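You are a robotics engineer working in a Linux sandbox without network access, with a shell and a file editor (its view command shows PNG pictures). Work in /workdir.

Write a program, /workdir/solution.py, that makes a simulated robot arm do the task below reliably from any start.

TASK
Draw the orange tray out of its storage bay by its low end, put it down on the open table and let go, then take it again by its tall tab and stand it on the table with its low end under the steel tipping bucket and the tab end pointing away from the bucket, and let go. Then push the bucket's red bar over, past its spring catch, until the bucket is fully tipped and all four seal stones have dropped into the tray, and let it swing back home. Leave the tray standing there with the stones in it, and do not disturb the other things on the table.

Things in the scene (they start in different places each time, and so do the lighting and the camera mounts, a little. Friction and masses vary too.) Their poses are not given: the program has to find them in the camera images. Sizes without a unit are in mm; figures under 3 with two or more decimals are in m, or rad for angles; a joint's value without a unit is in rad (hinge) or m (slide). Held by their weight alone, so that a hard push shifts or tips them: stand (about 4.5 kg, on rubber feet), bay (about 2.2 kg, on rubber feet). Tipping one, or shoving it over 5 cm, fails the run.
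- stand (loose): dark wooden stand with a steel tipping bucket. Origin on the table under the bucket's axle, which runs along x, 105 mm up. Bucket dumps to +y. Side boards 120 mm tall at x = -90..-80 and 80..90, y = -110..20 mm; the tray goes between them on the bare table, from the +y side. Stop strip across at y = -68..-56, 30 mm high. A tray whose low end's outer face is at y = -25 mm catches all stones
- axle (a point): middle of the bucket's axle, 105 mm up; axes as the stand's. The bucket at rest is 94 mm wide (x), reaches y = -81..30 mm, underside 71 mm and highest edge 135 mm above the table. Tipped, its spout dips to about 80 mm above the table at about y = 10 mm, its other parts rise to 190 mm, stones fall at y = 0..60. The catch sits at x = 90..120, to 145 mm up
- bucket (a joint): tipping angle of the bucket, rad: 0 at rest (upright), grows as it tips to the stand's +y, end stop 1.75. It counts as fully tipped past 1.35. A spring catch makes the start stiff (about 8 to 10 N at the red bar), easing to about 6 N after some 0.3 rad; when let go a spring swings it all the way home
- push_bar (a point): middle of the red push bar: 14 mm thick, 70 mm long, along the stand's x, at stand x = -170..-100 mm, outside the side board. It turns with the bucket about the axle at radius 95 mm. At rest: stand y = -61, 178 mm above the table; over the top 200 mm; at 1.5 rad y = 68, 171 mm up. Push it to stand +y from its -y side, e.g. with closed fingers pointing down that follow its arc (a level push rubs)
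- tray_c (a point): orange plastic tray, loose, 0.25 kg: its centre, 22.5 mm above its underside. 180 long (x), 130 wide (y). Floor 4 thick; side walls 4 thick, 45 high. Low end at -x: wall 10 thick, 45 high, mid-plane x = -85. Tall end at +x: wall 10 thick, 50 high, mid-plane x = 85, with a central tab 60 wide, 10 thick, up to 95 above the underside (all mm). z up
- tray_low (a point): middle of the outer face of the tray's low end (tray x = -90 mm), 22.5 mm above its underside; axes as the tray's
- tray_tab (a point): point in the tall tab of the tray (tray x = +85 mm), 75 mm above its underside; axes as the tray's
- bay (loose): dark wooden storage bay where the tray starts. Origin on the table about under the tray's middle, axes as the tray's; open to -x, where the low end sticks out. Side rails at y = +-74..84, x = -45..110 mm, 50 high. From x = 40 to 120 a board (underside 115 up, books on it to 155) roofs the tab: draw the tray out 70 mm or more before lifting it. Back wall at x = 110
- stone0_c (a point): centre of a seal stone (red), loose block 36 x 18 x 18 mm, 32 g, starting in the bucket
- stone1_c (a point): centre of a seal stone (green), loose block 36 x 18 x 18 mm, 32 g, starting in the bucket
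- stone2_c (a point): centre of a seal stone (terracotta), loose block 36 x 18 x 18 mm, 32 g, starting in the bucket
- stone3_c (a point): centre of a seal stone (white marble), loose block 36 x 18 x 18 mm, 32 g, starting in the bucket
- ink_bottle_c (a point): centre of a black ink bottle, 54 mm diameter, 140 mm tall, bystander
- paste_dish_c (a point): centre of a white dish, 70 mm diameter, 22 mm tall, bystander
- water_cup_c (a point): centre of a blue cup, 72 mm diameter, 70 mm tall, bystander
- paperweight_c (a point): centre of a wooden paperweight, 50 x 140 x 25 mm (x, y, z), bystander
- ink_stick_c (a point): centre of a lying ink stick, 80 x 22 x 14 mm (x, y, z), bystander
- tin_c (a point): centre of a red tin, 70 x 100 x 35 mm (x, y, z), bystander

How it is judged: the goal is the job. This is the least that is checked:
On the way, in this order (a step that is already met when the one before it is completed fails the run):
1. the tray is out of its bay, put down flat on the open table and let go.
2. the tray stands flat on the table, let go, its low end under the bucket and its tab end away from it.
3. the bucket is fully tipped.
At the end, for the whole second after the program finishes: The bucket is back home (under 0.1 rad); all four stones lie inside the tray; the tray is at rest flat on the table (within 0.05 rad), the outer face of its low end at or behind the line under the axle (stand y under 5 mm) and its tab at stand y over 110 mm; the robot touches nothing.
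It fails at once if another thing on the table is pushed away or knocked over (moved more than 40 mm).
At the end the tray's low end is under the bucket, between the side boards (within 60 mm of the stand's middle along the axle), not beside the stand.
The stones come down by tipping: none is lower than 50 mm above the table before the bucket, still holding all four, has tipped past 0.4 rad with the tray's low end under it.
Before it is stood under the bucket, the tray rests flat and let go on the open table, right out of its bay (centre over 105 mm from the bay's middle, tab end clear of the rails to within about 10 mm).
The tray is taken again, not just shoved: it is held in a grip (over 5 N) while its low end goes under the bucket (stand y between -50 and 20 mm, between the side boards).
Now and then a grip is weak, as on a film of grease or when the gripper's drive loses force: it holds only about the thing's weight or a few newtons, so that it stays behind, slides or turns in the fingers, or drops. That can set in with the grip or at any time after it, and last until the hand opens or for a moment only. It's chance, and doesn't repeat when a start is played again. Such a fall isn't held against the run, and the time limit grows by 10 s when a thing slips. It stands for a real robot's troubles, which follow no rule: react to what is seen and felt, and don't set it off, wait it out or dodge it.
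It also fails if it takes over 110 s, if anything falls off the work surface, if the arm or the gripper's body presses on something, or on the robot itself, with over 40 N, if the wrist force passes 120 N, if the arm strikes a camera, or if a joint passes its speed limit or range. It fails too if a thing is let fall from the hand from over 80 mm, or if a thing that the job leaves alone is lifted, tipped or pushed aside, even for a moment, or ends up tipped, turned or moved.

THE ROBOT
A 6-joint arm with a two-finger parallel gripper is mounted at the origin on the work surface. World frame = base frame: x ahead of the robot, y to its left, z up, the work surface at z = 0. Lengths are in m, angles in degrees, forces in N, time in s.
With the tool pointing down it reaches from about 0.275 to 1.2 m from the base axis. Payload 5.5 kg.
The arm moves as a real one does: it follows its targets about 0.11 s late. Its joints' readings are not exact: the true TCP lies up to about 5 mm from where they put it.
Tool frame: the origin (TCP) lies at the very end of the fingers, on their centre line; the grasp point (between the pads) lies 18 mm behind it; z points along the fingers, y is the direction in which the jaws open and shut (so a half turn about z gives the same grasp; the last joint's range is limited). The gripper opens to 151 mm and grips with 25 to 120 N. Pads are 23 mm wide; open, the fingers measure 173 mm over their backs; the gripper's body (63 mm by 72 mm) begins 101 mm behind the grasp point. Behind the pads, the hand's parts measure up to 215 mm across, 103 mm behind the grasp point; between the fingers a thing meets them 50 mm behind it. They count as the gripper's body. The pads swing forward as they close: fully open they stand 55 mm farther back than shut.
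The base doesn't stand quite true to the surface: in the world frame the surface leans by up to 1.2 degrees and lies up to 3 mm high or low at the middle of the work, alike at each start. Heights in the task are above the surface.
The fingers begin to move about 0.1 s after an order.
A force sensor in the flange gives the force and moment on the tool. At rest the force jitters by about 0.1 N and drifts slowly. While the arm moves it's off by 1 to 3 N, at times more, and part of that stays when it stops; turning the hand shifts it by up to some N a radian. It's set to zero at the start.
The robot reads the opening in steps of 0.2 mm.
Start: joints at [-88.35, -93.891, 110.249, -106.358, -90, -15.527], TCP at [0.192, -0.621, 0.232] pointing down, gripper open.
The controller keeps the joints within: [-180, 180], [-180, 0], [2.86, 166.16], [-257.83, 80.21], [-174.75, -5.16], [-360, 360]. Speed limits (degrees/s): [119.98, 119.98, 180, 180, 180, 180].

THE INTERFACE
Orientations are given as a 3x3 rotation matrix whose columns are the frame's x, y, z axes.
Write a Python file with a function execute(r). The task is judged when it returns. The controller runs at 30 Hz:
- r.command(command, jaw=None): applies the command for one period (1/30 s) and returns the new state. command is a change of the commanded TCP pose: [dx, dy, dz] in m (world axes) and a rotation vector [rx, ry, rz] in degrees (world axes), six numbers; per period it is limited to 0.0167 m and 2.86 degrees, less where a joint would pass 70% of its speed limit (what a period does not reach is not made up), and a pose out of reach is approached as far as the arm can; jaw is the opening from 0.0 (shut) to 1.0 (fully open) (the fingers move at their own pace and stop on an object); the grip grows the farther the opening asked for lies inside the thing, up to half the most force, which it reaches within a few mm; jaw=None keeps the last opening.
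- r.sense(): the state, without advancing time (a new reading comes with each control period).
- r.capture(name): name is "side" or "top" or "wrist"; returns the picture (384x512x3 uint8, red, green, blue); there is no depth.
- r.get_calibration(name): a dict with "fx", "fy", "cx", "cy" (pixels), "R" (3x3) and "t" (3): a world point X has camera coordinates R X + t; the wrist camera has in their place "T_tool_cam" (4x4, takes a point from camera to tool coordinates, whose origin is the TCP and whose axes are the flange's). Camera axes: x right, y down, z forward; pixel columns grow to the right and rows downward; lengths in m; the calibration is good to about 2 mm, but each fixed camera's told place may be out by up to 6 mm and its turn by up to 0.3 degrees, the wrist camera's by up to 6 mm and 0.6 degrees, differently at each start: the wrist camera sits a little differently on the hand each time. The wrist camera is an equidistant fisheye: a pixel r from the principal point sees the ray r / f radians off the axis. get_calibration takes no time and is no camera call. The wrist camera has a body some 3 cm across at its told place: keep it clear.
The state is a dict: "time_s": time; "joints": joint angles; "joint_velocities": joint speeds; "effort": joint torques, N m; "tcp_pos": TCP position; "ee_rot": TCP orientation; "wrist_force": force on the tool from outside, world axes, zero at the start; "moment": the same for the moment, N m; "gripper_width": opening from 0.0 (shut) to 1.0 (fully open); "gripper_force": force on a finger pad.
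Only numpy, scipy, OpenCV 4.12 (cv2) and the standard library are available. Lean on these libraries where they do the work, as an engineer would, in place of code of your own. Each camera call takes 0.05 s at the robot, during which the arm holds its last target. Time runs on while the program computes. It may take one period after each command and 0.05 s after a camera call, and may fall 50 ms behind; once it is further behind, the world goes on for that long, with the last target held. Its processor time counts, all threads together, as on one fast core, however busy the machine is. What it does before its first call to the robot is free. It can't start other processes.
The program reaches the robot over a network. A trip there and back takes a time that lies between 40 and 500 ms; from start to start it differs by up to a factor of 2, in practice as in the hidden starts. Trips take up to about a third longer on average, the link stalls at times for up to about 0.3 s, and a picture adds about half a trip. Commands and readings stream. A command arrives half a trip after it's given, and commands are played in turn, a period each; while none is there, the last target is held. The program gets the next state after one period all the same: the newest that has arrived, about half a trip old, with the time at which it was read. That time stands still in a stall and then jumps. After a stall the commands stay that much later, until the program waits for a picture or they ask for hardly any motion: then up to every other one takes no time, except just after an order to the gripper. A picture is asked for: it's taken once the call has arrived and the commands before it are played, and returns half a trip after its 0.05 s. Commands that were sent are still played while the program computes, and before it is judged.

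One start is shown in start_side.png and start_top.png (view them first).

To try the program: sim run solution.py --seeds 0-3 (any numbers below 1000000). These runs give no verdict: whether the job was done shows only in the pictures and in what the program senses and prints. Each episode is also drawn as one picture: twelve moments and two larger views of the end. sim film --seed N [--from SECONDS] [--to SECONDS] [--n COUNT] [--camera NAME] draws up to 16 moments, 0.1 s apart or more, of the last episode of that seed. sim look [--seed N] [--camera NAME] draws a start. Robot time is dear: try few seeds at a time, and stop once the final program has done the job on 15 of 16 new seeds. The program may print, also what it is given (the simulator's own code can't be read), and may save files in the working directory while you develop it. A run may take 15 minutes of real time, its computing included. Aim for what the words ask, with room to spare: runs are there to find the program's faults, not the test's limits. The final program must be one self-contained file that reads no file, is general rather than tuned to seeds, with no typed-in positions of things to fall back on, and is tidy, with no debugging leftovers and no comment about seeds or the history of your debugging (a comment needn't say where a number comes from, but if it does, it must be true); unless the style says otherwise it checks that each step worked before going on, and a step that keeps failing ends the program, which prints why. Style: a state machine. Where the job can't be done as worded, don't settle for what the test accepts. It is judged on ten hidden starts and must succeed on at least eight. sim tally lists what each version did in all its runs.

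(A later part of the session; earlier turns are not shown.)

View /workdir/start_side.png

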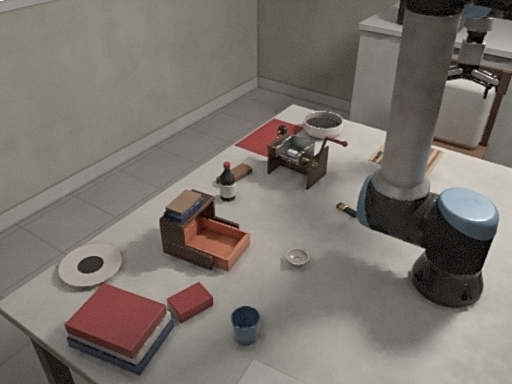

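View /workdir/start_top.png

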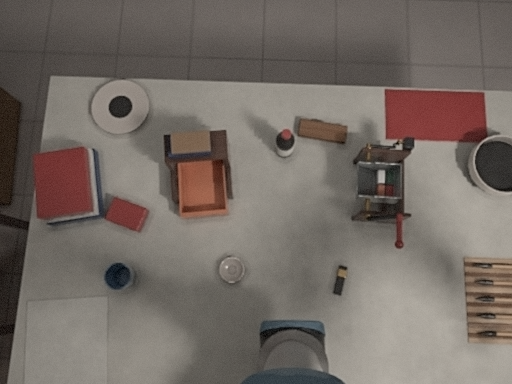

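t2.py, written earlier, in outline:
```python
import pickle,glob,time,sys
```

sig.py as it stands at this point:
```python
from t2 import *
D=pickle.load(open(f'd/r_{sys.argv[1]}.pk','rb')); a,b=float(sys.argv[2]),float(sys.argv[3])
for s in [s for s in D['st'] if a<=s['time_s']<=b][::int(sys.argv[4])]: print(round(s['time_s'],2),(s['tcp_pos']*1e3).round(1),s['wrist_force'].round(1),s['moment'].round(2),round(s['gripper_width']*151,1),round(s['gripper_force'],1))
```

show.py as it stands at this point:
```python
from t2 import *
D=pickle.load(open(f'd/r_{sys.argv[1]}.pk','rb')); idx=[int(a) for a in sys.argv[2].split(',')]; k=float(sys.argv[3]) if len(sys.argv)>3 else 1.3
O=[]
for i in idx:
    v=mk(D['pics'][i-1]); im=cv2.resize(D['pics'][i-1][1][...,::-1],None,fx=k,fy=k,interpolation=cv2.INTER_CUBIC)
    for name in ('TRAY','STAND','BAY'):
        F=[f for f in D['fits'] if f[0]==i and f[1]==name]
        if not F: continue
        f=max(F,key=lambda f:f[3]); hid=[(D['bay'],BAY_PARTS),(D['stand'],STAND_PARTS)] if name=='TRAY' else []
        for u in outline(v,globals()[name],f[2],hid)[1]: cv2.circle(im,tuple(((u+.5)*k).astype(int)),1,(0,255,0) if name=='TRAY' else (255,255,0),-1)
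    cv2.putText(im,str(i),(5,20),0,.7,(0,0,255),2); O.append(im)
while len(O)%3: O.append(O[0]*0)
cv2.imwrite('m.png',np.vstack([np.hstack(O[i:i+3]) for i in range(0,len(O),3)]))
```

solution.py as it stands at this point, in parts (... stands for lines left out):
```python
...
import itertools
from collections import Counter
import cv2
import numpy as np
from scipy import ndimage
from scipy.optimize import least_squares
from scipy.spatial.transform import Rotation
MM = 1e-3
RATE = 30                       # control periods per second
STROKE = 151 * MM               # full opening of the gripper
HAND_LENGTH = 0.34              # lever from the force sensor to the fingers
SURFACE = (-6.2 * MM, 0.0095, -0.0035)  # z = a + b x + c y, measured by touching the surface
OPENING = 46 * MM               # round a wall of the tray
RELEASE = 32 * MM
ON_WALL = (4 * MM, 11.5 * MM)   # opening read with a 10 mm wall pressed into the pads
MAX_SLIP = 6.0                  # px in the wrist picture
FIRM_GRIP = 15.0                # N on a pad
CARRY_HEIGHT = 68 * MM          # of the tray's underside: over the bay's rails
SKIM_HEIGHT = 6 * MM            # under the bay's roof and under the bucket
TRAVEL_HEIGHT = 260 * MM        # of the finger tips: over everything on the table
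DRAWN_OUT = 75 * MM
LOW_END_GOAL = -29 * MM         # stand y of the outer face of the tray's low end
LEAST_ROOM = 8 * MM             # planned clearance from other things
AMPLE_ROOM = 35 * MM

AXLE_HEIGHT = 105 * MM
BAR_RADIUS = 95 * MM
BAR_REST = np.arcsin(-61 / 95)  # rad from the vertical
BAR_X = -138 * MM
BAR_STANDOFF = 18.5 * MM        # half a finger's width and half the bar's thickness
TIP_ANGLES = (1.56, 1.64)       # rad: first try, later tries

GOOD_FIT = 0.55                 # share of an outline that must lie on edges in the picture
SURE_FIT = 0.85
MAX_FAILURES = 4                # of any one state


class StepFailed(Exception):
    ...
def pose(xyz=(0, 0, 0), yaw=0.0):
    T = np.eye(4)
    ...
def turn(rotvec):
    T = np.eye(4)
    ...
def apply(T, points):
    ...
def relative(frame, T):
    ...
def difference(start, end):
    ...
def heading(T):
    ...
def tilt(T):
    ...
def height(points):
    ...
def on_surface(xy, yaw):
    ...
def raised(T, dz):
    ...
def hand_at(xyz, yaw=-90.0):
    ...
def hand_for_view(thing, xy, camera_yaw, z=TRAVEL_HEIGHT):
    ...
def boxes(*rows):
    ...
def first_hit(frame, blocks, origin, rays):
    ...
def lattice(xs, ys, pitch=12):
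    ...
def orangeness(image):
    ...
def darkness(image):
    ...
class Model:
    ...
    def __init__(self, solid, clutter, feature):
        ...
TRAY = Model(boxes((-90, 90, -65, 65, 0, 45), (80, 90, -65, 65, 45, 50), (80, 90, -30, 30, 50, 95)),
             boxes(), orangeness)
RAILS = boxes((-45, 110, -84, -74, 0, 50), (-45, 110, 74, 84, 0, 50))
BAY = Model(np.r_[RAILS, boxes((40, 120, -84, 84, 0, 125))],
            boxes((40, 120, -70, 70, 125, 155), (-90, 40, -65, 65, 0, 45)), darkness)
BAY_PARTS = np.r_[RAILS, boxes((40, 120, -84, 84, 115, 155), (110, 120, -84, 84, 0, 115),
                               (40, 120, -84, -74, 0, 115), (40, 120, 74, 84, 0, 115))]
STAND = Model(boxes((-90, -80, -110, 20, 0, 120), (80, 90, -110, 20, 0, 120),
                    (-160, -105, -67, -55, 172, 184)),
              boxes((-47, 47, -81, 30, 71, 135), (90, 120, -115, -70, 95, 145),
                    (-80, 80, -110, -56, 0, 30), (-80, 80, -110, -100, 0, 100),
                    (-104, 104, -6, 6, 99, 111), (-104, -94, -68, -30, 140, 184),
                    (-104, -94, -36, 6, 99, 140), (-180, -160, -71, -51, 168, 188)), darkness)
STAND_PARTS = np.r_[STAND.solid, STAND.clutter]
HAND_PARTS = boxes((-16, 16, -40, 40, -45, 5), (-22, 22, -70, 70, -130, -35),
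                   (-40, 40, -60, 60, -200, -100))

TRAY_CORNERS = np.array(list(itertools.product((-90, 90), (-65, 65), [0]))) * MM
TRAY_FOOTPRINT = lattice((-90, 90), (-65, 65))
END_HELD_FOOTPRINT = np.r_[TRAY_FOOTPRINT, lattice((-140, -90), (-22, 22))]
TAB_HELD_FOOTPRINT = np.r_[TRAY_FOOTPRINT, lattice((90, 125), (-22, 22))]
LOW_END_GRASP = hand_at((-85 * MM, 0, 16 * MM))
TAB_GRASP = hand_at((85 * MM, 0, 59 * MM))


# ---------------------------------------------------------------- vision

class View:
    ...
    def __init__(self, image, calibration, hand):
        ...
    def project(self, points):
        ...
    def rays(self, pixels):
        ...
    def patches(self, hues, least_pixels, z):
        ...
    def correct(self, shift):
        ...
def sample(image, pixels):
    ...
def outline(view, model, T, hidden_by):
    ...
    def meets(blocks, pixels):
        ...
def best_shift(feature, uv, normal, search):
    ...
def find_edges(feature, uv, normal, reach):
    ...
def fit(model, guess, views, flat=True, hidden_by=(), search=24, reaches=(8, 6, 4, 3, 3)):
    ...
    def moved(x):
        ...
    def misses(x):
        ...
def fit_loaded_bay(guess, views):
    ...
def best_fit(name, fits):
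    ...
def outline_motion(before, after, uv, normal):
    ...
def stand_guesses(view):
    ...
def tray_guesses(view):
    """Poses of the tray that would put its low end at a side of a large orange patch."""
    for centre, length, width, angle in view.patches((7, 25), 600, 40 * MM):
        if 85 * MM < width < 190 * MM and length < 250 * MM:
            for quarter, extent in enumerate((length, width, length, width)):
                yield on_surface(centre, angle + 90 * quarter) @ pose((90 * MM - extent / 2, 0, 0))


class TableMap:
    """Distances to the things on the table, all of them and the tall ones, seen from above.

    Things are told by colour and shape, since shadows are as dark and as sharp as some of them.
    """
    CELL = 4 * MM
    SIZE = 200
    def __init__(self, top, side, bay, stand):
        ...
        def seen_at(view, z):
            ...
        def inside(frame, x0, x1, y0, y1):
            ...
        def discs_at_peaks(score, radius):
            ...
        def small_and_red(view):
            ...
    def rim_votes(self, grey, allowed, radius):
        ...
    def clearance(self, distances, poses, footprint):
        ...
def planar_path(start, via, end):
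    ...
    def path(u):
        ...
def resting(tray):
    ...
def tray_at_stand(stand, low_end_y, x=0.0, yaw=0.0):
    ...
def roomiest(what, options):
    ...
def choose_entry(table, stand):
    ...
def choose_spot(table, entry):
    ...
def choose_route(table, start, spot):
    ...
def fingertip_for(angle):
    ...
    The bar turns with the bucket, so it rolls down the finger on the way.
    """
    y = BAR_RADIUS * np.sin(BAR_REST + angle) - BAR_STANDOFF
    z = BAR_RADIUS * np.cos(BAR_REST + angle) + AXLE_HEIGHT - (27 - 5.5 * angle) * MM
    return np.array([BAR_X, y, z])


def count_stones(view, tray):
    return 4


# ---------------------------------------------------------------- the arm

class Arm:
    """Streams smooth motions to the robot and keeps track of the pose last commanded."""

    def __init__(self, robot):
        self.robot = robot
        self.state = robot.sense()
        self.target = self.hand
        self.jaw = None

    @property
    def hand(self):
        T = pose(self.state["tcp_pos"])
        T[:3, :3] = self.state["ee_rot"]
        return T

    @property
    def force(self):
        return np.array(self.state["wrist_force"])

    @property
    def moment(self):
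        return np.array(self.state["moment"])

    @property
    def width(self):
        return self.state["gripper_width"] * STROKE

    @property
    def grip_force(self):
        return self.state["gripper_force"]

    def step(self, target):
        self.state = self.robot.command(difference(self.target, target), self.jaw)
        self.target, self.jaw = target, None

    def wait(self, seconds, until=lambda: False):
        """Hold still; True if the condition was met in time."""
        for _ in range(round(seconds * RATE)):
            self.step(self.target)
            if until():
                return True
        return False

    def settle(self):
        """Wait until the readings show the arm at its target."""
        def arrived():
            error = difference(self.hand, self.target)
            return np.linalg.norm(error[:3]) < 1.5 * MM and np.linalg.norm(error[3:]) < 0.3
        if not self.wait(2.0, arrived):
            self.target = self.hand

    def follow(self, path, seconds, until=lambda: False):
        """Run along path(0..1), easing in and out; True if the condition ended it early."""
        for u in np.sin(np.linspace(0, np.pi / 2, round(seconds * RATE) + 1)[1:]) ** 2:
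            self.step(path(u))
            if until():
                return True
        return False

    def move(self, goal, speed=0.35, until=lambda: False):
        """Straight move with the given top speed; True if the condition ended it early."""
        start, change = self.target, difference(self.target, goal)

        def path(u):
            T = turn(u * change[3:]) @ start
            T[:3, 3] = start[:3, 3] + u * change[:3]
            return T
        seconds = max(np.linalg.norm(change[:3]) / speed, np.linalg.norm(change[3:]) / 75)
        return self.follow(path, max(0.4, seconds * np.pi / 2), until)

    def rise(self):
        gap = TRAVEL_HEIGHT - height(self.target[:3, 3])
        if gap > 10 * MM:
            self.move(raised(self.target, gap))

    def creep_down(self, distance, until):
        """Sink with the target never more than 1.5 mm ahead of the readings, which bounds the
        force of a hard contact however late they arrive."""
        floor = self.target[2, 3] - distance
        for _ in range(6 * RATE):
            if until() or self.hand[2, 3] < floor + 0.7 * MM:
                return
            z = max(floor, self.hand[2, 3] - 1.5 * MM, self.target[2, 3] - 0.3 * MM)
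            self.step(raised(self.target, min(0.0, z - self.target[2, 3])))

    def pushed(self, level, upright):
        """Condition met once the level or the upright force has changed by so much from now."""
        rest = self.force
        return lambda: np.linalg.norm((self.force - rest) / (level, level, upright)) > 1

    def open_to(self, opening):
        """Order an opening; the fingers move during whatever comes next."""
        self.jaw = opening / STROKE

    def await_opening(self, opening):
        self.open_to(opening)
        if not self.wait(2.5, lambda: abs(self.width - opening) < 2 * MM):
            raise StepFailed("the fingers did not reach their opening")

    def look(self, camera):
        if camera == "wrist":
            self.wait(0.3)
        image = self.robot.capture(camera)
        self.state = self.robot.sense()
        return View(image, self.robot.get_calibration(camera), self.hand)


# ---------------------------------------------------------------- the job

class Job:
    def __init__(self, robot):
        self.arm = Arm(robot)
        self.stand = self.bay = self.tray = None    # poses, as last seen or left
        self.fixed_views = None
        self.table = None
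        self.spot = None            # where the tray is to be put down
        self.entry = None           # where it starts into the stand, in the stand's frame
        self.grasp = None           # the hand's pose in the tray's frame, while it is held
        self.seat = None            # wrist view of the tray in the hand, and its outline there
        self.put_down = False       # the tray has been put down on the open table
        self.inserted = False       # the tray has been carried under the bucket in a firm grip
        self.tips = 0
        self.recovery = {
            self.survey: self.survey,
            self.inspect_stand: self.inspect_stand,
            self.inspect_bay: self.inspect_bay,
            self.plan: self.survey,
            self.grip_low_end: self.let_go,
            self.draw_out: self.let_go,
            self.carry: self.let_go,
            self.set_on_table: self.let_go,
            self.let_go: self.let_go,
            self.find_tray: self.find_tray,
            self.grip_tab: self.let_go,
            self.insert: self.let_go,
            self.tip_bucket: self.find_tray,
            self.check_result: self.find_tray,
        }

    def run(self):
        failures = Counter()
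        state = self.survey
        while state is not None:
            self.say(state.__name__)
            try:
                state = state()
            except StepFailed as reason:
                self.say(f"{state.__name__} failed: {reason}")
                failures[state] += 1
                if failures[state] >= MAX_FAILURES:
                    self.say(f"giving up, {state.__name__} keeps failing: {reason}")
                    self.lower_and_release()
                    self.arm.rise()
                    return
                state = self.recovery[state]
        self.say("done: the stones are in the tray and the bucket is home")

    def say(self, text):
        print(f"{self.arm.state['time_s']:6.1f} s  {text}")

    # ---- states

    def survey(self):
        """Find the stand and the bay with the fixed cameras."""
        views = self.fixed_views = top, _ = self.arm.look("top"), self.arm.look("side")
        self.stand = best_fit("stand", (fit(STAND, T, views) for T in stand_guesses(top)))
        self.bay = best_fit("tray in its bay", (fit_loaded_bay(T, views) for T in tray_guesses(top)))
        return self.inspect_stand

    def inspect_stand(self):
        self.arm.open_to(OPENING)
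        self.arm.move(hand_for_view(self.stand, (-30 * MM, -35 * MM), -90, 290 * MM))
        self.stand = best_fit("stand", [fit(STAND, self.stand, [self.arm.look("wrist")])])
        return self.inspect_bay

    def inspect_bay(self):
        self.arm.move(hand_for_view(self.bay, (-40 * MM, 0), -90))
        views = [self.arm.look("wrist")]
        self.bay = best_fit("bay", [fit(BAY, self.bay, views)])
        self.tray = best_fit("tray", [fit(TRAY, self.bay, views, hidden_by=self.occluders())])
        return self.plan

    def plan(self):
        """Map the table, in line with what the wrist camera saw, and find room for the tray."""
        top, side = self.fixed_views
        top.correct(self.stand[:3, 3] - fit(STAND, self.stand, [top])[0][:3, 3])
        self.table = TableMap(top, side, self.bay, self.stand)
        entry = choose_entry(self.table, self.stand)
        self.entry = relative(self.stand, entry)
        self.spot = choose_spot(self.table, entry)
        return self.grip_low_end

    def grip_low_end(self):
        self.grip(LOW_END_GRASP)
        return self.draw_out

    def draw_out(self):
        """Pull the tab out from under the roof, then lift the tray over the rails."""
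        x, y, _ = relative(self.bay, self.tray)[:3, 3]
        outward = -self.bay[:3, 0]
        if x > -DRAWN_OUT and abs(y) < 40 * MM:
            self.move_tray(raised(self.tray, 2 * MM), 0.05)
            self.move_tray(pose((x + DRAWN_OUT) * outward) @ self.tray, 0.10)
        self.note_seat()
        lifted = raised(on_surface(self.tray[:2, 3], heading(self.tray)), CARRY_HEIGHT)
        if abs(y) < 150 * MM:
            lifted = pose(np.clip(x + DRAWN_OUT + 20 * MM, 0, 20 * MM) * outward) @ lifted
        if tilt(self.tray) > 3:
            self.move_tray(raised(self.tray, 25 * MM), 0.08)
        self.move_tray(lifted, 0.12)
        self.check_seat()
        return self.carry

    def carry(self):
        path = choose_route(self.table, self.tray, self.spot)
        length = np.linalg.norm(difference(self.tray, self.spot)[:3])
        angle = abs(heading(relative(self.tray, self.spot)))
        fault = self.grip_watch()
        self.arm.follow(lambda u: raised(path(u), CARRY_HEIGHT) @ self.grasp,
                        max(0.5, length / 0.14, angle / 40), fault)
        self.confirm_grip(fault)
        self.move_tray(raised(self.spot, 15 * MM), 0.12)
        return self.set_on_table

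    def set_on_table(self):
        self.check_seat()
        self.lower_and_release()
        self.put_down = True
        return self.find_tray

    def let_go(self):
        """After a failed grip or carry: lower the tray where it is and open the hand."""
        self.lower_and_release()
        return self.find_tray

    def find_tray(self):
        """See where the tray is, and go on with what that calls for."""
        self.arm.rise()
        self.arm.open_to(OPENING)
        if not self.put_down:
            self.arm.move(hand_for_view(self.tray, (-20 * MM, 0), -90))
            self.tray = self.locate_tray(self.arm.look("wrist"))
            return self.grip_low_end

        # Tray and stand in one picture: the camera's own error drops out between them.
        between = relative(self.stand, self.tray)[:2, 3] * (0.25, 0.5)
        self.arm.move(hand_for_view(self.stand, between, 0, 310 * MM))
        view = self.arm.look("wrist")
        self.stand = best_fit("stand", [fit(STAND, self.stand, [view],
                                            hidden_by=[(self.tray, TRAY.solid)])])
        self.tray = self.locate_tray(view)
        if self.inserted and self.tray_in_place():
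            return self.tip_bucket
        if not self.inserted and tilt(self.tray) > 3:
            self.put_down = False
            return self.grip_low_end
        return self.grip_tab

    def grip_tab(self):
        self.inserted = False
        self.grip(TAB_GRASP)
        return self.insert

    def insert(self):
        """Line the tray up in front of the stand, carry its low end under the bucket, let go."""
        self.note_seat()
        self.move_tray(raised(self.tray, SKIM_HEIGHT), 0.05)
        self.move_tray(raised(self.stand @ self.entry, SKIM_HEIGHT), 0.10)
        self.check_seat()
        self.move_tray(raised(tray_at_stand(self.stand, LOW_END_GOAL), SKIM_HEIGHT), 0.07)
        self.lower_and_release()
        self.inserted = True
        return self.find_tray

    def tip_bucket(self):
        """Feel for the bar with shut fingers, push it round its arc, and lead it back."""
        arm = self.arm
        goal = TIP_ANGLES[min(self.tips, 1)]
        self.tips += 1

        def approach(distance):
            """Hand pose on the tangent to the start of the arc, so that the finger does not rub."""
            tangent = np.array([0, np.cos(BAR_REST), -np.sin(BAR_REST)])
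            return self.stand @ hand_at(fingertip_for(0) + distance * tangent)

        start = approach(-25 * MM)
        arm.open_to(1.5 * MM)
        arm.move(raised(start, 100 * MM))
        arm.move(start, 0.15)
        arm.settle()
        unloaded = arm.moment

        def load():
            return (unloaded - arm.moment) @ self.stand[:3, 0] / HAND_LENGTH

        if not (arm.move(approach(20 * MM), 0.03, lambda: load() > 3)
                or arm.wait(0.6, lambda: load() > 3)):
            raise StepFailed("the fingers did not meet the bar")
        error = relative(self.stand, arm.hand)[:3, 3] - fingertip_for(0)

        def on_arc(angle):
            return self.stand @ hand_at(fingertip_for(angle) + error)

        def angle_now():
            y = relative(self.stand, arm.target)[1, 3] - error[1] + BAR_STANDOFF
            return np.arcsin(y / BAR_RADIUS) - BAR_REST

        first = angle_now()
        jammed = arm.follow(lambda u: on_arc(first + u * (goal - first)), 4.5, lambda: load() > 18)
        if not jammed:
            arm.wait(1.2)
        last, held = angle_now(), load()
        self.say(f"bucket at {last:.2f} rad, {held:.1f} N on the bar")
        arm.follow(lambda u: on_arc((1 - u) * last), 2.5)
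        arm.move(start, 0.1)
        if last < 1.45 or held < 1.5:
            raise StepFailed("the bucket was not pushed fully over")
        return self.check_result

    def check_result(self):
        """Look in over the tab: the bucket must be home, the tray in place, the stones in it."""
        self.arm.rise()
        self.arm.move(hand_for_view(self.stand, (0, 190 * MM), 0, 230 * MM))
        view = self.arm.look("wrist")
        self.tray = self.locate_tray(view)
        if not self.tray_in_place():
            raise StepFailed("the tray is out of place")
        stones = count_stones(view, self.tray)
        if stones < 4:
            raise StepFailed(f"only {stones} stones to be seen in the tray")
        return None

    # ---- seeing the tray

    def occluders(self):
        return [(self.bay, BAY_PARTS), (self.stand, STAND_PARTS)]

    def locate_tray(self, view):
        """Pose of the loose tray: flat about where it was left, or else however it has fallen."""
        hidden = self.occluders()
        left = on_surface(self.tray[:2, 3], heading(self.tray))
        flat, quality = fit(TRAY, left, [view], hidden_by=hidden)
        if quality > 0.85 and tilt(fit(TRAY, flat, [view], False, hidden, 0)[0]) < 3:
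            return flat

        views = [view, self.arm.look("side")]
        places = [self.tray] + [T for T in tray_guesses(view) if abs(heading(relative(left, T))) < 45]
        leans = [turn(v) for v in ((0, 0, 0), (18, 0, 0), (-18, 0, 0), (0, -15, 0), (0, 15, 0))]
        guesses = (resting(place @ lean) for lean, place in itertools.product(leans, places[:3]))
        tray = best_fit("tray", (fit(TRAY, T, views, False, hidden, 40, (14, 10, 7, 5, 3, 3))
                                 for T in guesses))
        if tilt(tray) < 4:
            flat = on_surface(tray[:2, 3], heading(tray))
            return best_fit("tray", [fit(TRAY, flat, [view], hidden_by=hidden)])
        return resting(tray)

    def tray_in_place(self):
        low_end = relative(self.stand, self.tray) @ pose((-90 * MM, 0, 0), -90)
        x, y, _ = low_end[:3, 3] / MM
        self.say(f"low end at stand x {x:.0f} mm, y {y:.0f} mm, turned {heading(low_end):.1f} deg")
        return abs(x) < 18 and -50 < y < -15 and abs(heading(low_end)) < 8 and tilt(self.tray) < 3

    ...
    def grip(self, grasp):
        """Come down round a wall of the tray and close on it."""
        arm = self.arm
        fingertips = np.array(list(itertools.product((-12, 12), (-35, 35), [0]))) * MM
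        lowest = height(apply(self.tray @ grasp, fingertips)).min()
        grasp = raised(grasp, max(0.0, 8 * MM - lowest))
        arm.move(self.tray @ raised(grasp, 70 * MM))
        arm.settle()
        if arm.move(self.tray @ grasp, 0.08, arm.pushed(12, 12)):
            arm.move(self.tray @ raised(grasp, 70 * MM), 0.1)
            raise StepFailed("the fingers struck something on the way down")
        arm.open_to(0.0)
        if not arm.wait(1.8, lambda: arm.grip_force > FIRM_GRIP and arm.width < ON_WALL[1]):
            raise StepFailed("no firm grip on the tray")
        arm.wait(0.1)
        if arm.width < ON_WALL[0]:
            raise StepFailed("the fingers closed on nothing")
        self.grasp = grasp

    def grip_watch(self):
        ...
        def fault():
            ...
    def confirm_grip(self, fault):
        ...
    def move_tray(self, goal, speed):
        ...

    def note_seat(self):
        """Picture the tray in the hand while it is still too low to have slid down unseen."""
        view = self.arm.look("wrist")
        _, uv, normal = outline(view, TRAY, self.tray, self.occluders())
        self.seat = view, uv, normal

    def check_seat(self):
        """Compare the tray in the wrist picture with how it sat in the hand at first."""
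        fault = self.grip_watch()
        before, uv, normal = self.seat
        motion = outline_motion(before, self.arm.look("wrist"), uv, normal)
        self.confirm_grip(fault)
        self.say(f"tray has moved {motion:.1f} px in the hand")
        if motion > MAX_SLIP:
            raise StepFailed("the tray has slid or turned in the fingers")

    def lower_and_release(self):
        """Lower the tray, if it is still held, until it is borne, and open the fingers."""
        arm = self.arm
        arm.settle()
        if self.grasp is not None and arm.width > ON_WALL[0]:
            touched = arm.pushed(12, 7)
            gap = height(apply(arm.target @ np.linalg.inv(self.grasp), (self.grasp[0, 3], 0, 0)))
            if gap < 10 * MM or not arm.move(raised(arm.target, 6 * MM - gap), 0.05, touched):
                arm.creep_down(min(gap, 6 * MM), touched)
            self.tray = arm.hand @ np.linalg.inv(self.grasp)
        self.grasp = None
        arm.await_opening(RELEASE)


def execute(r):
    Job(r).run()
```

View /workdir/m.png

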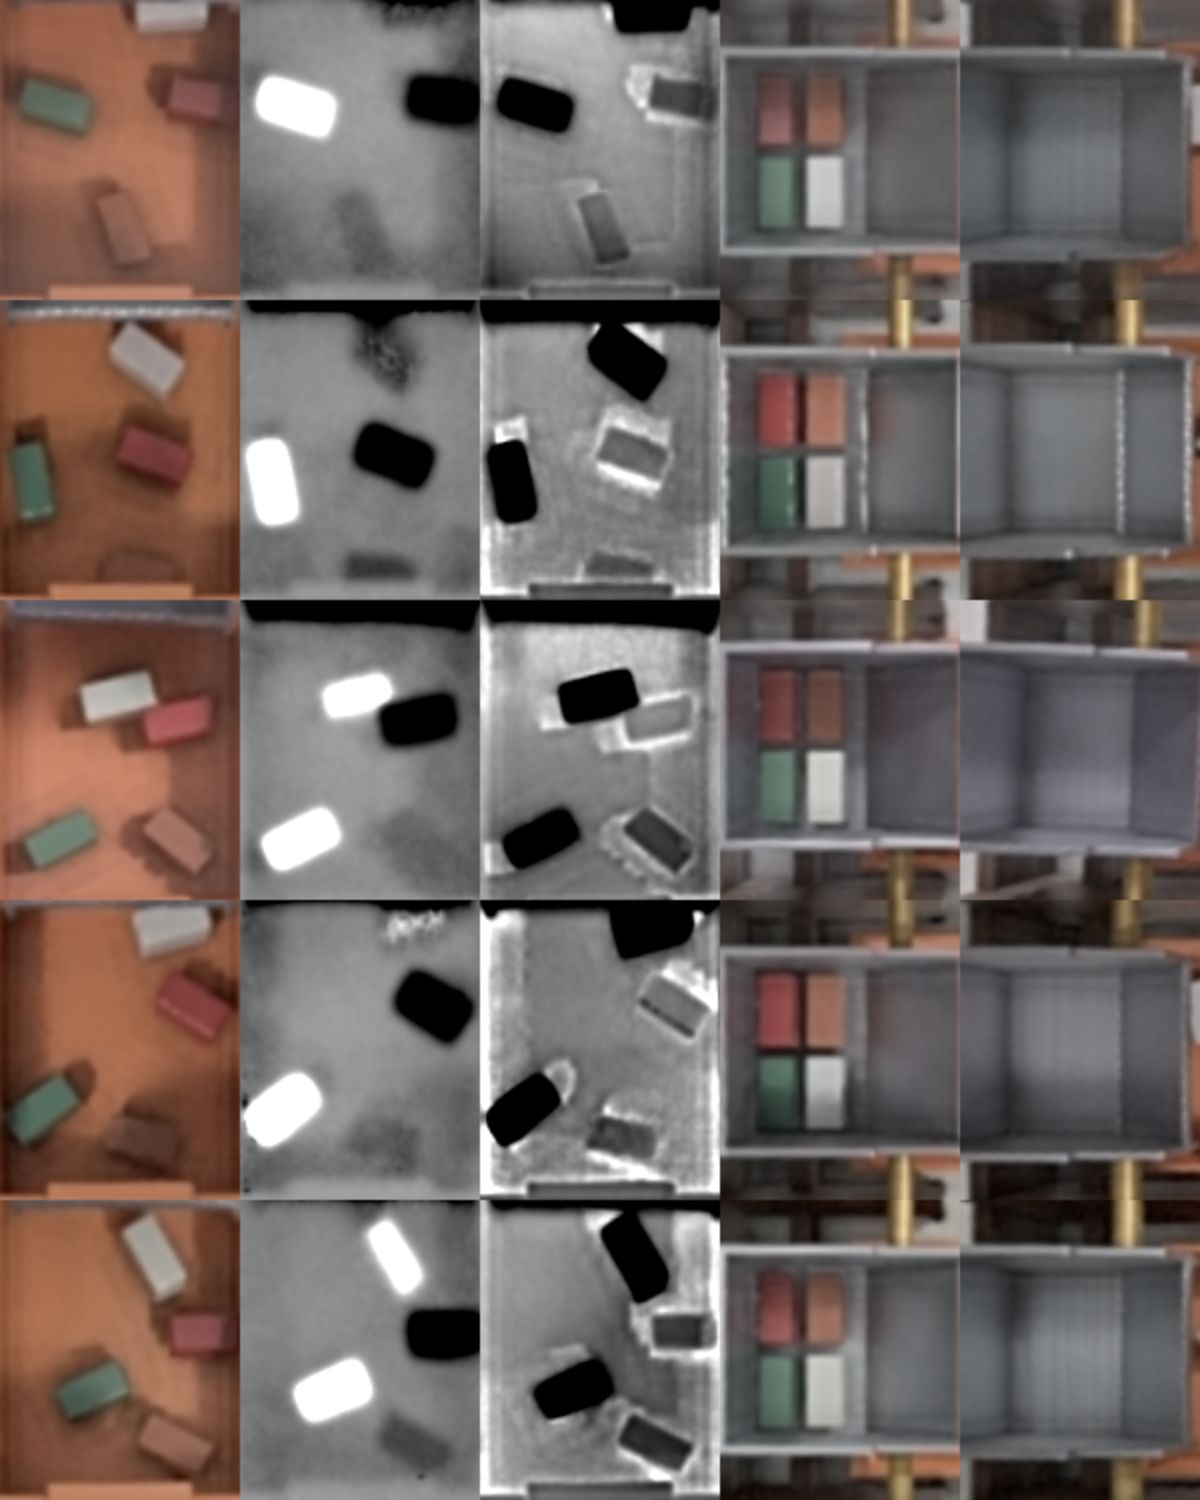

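```bash
cd /workdir; python3 - <<'E'
exec(open('ed.py').read())
between("def count_stones","# ---------------------------------------------------------------- the arm","")
rep("class TableMap:",'''def plan_view(view, frame, xs, ys, z):
    """A rectangle (in mm) of a frame as seen from straight above, one pixel to the mm."""
    grid = np.dstack(np.broadcast_arrays(*np.ogrid[xs[0]:xs[1], ys[0]:ys[1]], z)) * MM
    return sample(view.image, view.project(apply(frame, grid)))


def stone_sized(mask):
    return ndimage.binary_opening(mask, np.ones((7, 7))).sum() > 120


def stones_in_tray(view, tray):
    """Names of the stones that can be seen on the tray's floor."""
    floor = plan_view(view, tray, (-75, 76), (-59, 60), 18)
    hue, saturation, _ = cv2.split(cv2.cvtColor(floor / 255, cv2.COLOR_RGB2HSV))
    hue = (hue - np.median(hue) + 180) % 360 - 180
    pale = saturation < 0.17
    spout = pale.mean(1, keepdims=True) > 0.6
    masks = {"white": pale & ~spout, "green": ~pale & (hue > 50), "red": ~pale & (hue < -9)}
    # Terracotta has the tray's own hue, and is only a little paler than the floor round it.
    others = ndimage.binary_dilation(np.any([pale, *masks.values()], axis=0), iterations=5)
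    masks["terracotta"] = (ndimage.grey_closing(saturation, 31) - saturation > 0.035) & ~others
    return {name for name, mask in masks.items() if stone_sized(mask)}


def bucket_is_empty(view, stand):
    """True if the bucket shows only steel: nothing coloured and nothing white."""
    bed = plan_view(view, stand, (-36, 37), (-66, 6), 92)
    bed /= np.median(bed, axis=(0, 1))
    return not stone_sized((np.ptp(bed, axis=2) > 0.25) | (bed.mean(2) > 1.5))


def bar_is_home(view, stand):
    strip = plan_view(view, stand, (-160, -110), (-71, -50), 178)
    return np.mean((strip[..., 0] > 1.25 * strip[..., 1]).sum(1) > 8) > 0.7


class TableMap:''')
between("    def check_result","    # ---- seeing the tray",'''    def check_result(self):
        """Look in over the tab: the bucket must be home and empty, the stones in the tray."""
        self.arm.rise()
        self.arm.move(hand_for_view(self.stand, (-10 * MM, next(self.viewpoints)), 0, 230 * MM))
        view = self.arm.look("wrist")
        if not bar_is_home(view, self.stand):
            raise StepFailed("the bucket has not swung home")
        if not bucket_is_empty(view, self.stand):
            if self.tips < len(TIP_ANGLES):
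                return self.tip_bucket
            raise StepFailed("a stone stays in the bucket")
        self.tray = best_fit("tray", [fit(TRAY, self.tray, [view], hidden_by=self.occluders())])
        if not self.tray_in_place():
            raise StepFailed("the tray is out of place")
        self.stones_seen |= stones_in_tray(view, self.tray)
        if len(self.stones_seen) < 4:
            raise StepFailed(f"the bucket is empty, but the tray shows only {sorted(self.stones_seen)}")
        return None

''')
rep("self.check_result: self.find_tray","self.check_result: self.check_result")
rep("        self.tips = 0\n","""        self.tips = 0
        self.stones_seen = set()
        self.viewpoints = itertools.cycle((190 * MM, 270 * MM, 110 * MM))  # stand y, onto the stones
""")
rep("TIP_ANGLES[min(self.tips, 1)]","TIP_ANGLES[min(self.tips, len(TIP_ANGLES) - 1)]"); rep("first try, later tries","first try, second try")
between("        self.move_tray(raised(self.spot, 15 * MM), 0.12)","    def find_tray",'''        self.move_tray(raised(self.spot, SLID_MARGIN), 0.12)
        return self.set_on_table

    def set_on_table(self):
        self.lower_and_release(SKIM_HEIGHT if self.still_seated() else SLID_MARGIN)
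        self.put_down = True
        return self.find_tray

    def let_go(self):
        """After a failed grip or carry: lower the tray where it is and open the hand."""
        self.lower_and_release(SLID_MARGIN)
        return self.find_tray

''')
rep("TRAVEL_HEIGHT =","SLID_MARGIN = 22 * MM           # how much lower a tray may hang that has slid in the fingers\nTRAVEL_HEIGHT =")
rep("    def check_seat(self):","    def still_seated(self):")
between('''        self.say(f"tray has moved''',"def execute",'''        return motion < MAX_SLIP

    def check_seat(self):
        if not self.still_seated():
            raise StepFailed("the tray has slid or turned in the fingers")

    def lower_and_release(self, margin):
        """Lower the tray, if it is still held, until it is borne, and open the fingers.

        Over the last margin above the table it is lowered by feel.
        """
        arm = self.arm
        arm.settle()
        if self.grasp is not None and arm.width > ON_WALL[0]:
            borne = arm.pushed(12, 7)
            gap = height(apply(arm.target @ np.linalg.inv(self.grasp), (self.grasp[0, 3], 0, 0)))
            if gap < margin + MM or not arm.move(raised(arm.target, margin - gap), 0.05, borne):
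                arm.creep_down(min(gap, margin), lambda: borne() or arm.width < ON_WALL[0])
            if arm.width > ON_WALL[0]:
                self.tray = arm.hand @ np.linalg.inv(self.grasp)
        self.grasp = None
        arm.await_opening(RELEASE)


''')
rep("""SKIM_HEIGHT), 0.07)
        self.lower_and_release()""","""SKIM_HEIGHT), 0.07)
        self.lower_and_release(SKIM_HEIGHT)""")
rep("                    self.lower_and_release()\n","                    self.lower_and_release(SLID_MARGIN)\n")
rep("range(6 * RATE)","range(10 * RATE)")
rep("        arm.await_opening(RELEASE)\n","        arm.open_to(RELEASE)\n        arm.wait(2.5, lambda: abs(arm.width - RELEASE) < 2 * MM)\n")
between("    def await_opening","    def look","")
rep('''        grasp = raised(grasp, max(0.0, 8 * MM - lowest))
''','''        crowded = self.table.clearance(self.table.to_any, [self.tray], OUTER_FINGER) < 12 * MM
        grasp = raised(grasp, max(0.0, (26 * MM if crowded else 8 * MM) - lowest))  # over the dish
''')
rep("grasp = raised(grasp, max(0.0, (26 * MM if crowded else 8 * MM) - lowest))  # over the dish","least = 26 * MM if crowded else 8 * MM  # a finger next to the dish stays above its rim\n        grasp = raised(grasp, np.clip(least - lowest, 0, 13 * MM))")
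rep("LOW_END_GRASP =","OUTER_FINGER = lattice((-120, -105), (-12, 12))\nLOW_END_GRASP =")
rep("        if not self.inserted and tilt(self.tray) > 3:","        if not self.inserted and not self.tray_on_open_table():")
rep("    def tray_in_place",'''    def tray_on_open_table(self):
        x, y, _ = apply(relative(self.bay, self.tray), TRAY_FOOTPRINT).T / MM
        return tilt(self.tray) < 3 and not np.any((x > -50) & (x < 125) & (np.abs(y) < 84))

    def tray_in_place''')
rep("        if quality > 0.85 and","        if quality > 0.8 and")
save()
E
cat > t8.py <<'E'
from t2 import *
for f in sorted(glob.glob('d/r_*')):
    D=pickle.load(open(f,'rb')); W=[mk(p) for p in D['pics'] if p[0]=='wrist']
    print(f,[(stones_in_tray(w,D['tray']),bucket_is_empty(w,D['stand']),bool(bar_is_home(w,D['stand']))) for w in W[-2:]])
E
python3 t8.py
cat > inj.txt <<'E'

_om=outline_motion
def outline_motion(*a):
    m=_om(*a); print('   motion',round(float(m),1)); return m
_say=Job.say
def say(j,t):
    _R.state=t; _R.n=0; _say(j,t)
Job.say=say
_cmd=_Rec.command
def command(s,c,j=None):
    s.n+=1
    if j is not None: s.left=0
    if PLAN and s.state==PLAN[0][0] and s.n==PLAN[0][1]:
        _,_,s.left,w=PLAN.pop(0); j=w/151; print('   INJECT')
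    elif getattr(s,'left',0)>0:
        s.left-=1
        if s.left==0: j=0.0
    return _cmd(s,c,j)
_Rec.command=command
E
mk(){ (cat solution.py wrap.txt inj.txt; echo "PLAN=$1") > dev.py; }; mk "[('carry',18,14,16),('insert',50,14,12)]"; sim run dev.py --seeds 5
```

```text
d/r_107006.pk [({'terracotta'}, False, True), ({'white', 'terracotta', 'red'}, True, True)]
d/r_127308.pk [(set(), False, False), ({'terracotta', 'white', 'green', 'red'}, True, True)]
d/r_38291.pk [({'terracotta'}, False, False), ({'white', 'terracotta', 'red'}, True, False)]
d/r_82311.pk [({'terracotta'}, False, False), ({'terracotta', 'white', 'green', 'red'}, True, True)]
d/r_82857.pk [(set(), False, False), ({'white', 'terracotta', 'red'}, True, True)]
seed 5: ran (72.69 s, 2.02 s of it while the program computed)
  peaks (forces smoothed over 0.04 s; joint_speed as a share of its limit): {'wrist_N': 90.48, 'joint_speed': 0.47}
  printed:
       0.0 s  survey
       0.7 s  inspect_stand
       5.1 s  inspect_bay
       7.8 s  plan
       7.8 s  grip_low_end
      11.4 s  draw_out
       motion 2.1
      15.2 s  carry
       INJECT
      16.1 s  carry failed: the grip has gone weak
      16.1 s  let_go
      18.5 s  find_tray
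      21.1 s  grip_low_end
      24.6 s  draw_out
       motion 1.8
      26.7 s  carry
      28.9 s  set_on_table
       motion 2.8
      31.9 s  find_tray
      33.9 s  grip_tab
      37.5 s  insert
       INJECT
      39.8 s  insert failed: the tray has slipped in the fingers or out of them
      39.8 s  let_go
      40.7 s  find_tray
      43.0 s  grip_tab
      46.5 s  insert
       motion 1.5
      52.0 s  find_tray
      54.5 s  low end at stand x -0 mm, y -36 mm, turned -0.7 deg
      54.5 s  tip_bucket
      65.2 s  bucket at 1.56 rad, 4.2 N on the bar
      68.2 s  check_result
      71.2 s  low end at stand x 0 mm, y -36 mm, turned -0.4 deg
      71.2 s  done: the stones are in the tray and the bucket is home
    tag 130470 2S:0.16 2S:0.25 2S:0.12 2S:0.83 2S:0.16 2S:0.25 2S:0.13 2S:0.83 2S:0.16 2S:0.25 2S:0.13 2S:0.84 2B:0.45 2T:0.33 2B:0.39 2T:0.50 2B:0.94 2T:0.93 3S:0.76 4B:0.96 4T:0.99 4S:0.84 7T:0.15 8T:0.34 8T:0.98 8T:0.98 12S:0.72 12T:0.88 12T:1.00 14S:0.65 14T:0.97 14T:0.97 17S:0.70 17T:0.94 17T:0.93 18T:0.91
seed 5 drawn, picture: /workdir/pics/film_61_5.png
1 run
```

```bash
cd /workdir; python3 sig.py 130470 15.5 18.7 3; python3 - <<'E'
import pickle,numpy as np
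D=pickle.load(open('d/r_130470.pk','rb'))
print([(round(s['time_s'],1),round(np.linalg.norm(s['wrist_force']))) for s in D['st'] if np.linalg.norm(s['wrist_force'])>15])
E
python3 show.py 130470 3,7,8,12,14,17
python3 - <<'E'
from t2 import *
O=[]
for f in sorted(glob.glob('d/r_*')):
    D=pickle.load(open(f,'rb')); W=[mk(p) for p in D['pics'] if p[0]=='wrist']
    O.append(np.vstack([np.hstack([plan_view(w,D['tray'],(-75,76),(-59,60),18),plan_view(w,D['stand'],(-210,-59),(-91,-30),178)]) for w in W[-2:]]))
cv2.imwrite('m2.png',cv2.resize(np.hstack(O)[...,::-1].astype(np.uint8),None,fx=1.7,fy=1.7))
E
```

View /workdir/m.png

View /workdir/m2.png

```text
15.55 [462.5 266.5  81. ] [ 1.8  0.7 -3.3] [ 0.14  0.15 -0.02] 6.9 60.4
15.64 [462.  264.2  81. ] [ 2.   0.5 -3.3] [ 0.18  0.14 -0.03] 6.9 60.4
15.74 [460.6 258.4  81. ] [ 1.8  1.  -3.7] [ 0.2   0.15 -0.03] 6.9 60.4
15.84 [458.7 249.3  81. ] [ 2.3 -0.  -3.5] [ 0.19  0.17 -0.02] 6.9 60.4
15.93 [456.6 238.2  81. ] [ 0.6  1.  -3.1] [ 0.16  0.19 -0.02] 6.9 60.3
16.05 [453.7 220.6  81. ] [ 1.   0.7 -3.3] [ 0.1   0.21 -0.02] 6.9 60.3
16.14 [451.6 204.4  81.1] [1.  0.5 0.5] [ 0.11 -0.08 -0.03] 13.3 0.0
16.25 [449.9 182.9  81.4] [ 0.2 -0.4  0.1] [ 0.07 -0.01 -0.02] 15.9 0.0
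16.34 [449.1 163.3  81.6] [-1.   0.   0.7] [-0.03  0.19 -0.01] 15.9 0.0
16.45 [448.8 142.1  81.6] [ 1.  -3.3 -0.1] [-0.6  -0.01  0.  ] 15.9 0.0
16.54 [448.9 137.1  81.6] [ 0.4 -0.7 -0.1] [-0.12 -0.01 -0.  ] 15.9 0.0
16.64 [448.8 136.4  81.6] [0.1 0.4 0.3] [ 0.02 -0.01 -0.01] 4.4 0.0
16.73 [448.8 136.4  81.6] [0.2 0.3 0. ] [0.04 0.   0.  ] 0.0 0.0
16.83 [448.8 136.4  81.6] [0.  0.4 0.2] [ 0.04  0.01 -0.01] 0.0 0.0
16.94 [448.8 136.4  81.3] [-0.1  0.5  0.3] [0.03 0.   0.  ] 0.0 0.0
17.03 [448.8 136.4  80.4] [0.  0.1 0.5] [0.   0.01 0.  ] 0.0 0.0
17.14 [448.8 136.4  78.2] [ 0.2 -0.7  0.8] [ 0.01 -0.    0.01] 0.0 0.0
17.24 [448.8 136.4  75.1] [ 0.6 -0.1  0.2] [ 0.01 -0.01 -0.01] 0.0 0.0
17.35 [448.8 136.4  70.9] [ 0.  -0.3  0.7] [ 0.02 -0.   -0.01] 0.0 0.0
17.45 [448.8 136.4  66.5] [-0.1 -0.2  0.2] [-0.02  0.   -0.02] 0.0 0.0
17.55 [448.8 136.4  61.6] [-0.3 -0.6  0.9] [-0.01  0.01  0.  ] 0.0 0.0
17.62 [448.8 136.4  58.3] [-0.5 -0.2  0.2] [0.02 0.02 0.01] 0.0 0.0
17.75 [448.8 136.4  51.7] [ 0.5  0.1 -1.1] [ 0.01 -0.   -0.01] -0.0 0.0
17.85 [448.8 136.4  47.1] [-0.3 -0.8 -0.3] [-0.01 -0.   -0.02] 0.0 0.0
17.94 [448.7 136.4  43.4] [ 0.1 -0.5 -0.3] [ 0.01 -0.01 -0.  ] 0.0 0.0
18.04 [450.5 136.2  41.6] [-10.5  -1.1  51.7] [-0.32  4.01  0.15] 0.0 25.7
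18.14 [453.  135.9  41.3] [-14.3  -2.2  77.8] [-0.54  5.1   0.27] 0.0 38.8
18.24 [454.6 135.8  41.1] [-16.1  -2.3  89.7] [-0.61  5.5   0.32] 0.0 44.9
18.33 [454.8 135.7  40.9] [-17.   -3.4  80.9] [-1.26  5.82 -0.03] 4.6 40.3
18.45 [454.3 135.5  40.3] [-10.   -6.1  62.7] [-1.81  2.32  0.15] 23.7 31.8
18.55 [453.6 135.7  39.6] [-7.9 -4.6 58.3] [-1.4   1.76  0.12] 32.1 29.2
18.64 [453.5 135.7  39.6] [-8.2 -4.5 58.8] [-1.34  1.83  0.13] 32.1 29.4
[(18.0, 43), (18.0, 53), (18.1, 56), (18.1, 65), (18.1, 79), (18.2, 86), (18.2, 89), (18.2, 91), (18.3, 92), (18.3, 80), (18.3, 83), (18.4, 78), (18.4, 72), (18.4, 64), (18.5, 56), (18.5, 56), (18.6, 59), (18.6, 60), (18.6, 60), (18.6, 60), (18.7, 60), (18.7, 60), (18.7, 60), (18.8, 59), (18.8, 49), (18.8, 24), (24.6, 33), (24.6, 16), (40.4, 19), (40.4, 22), (40.5, 24), (40.5, 25)]
```

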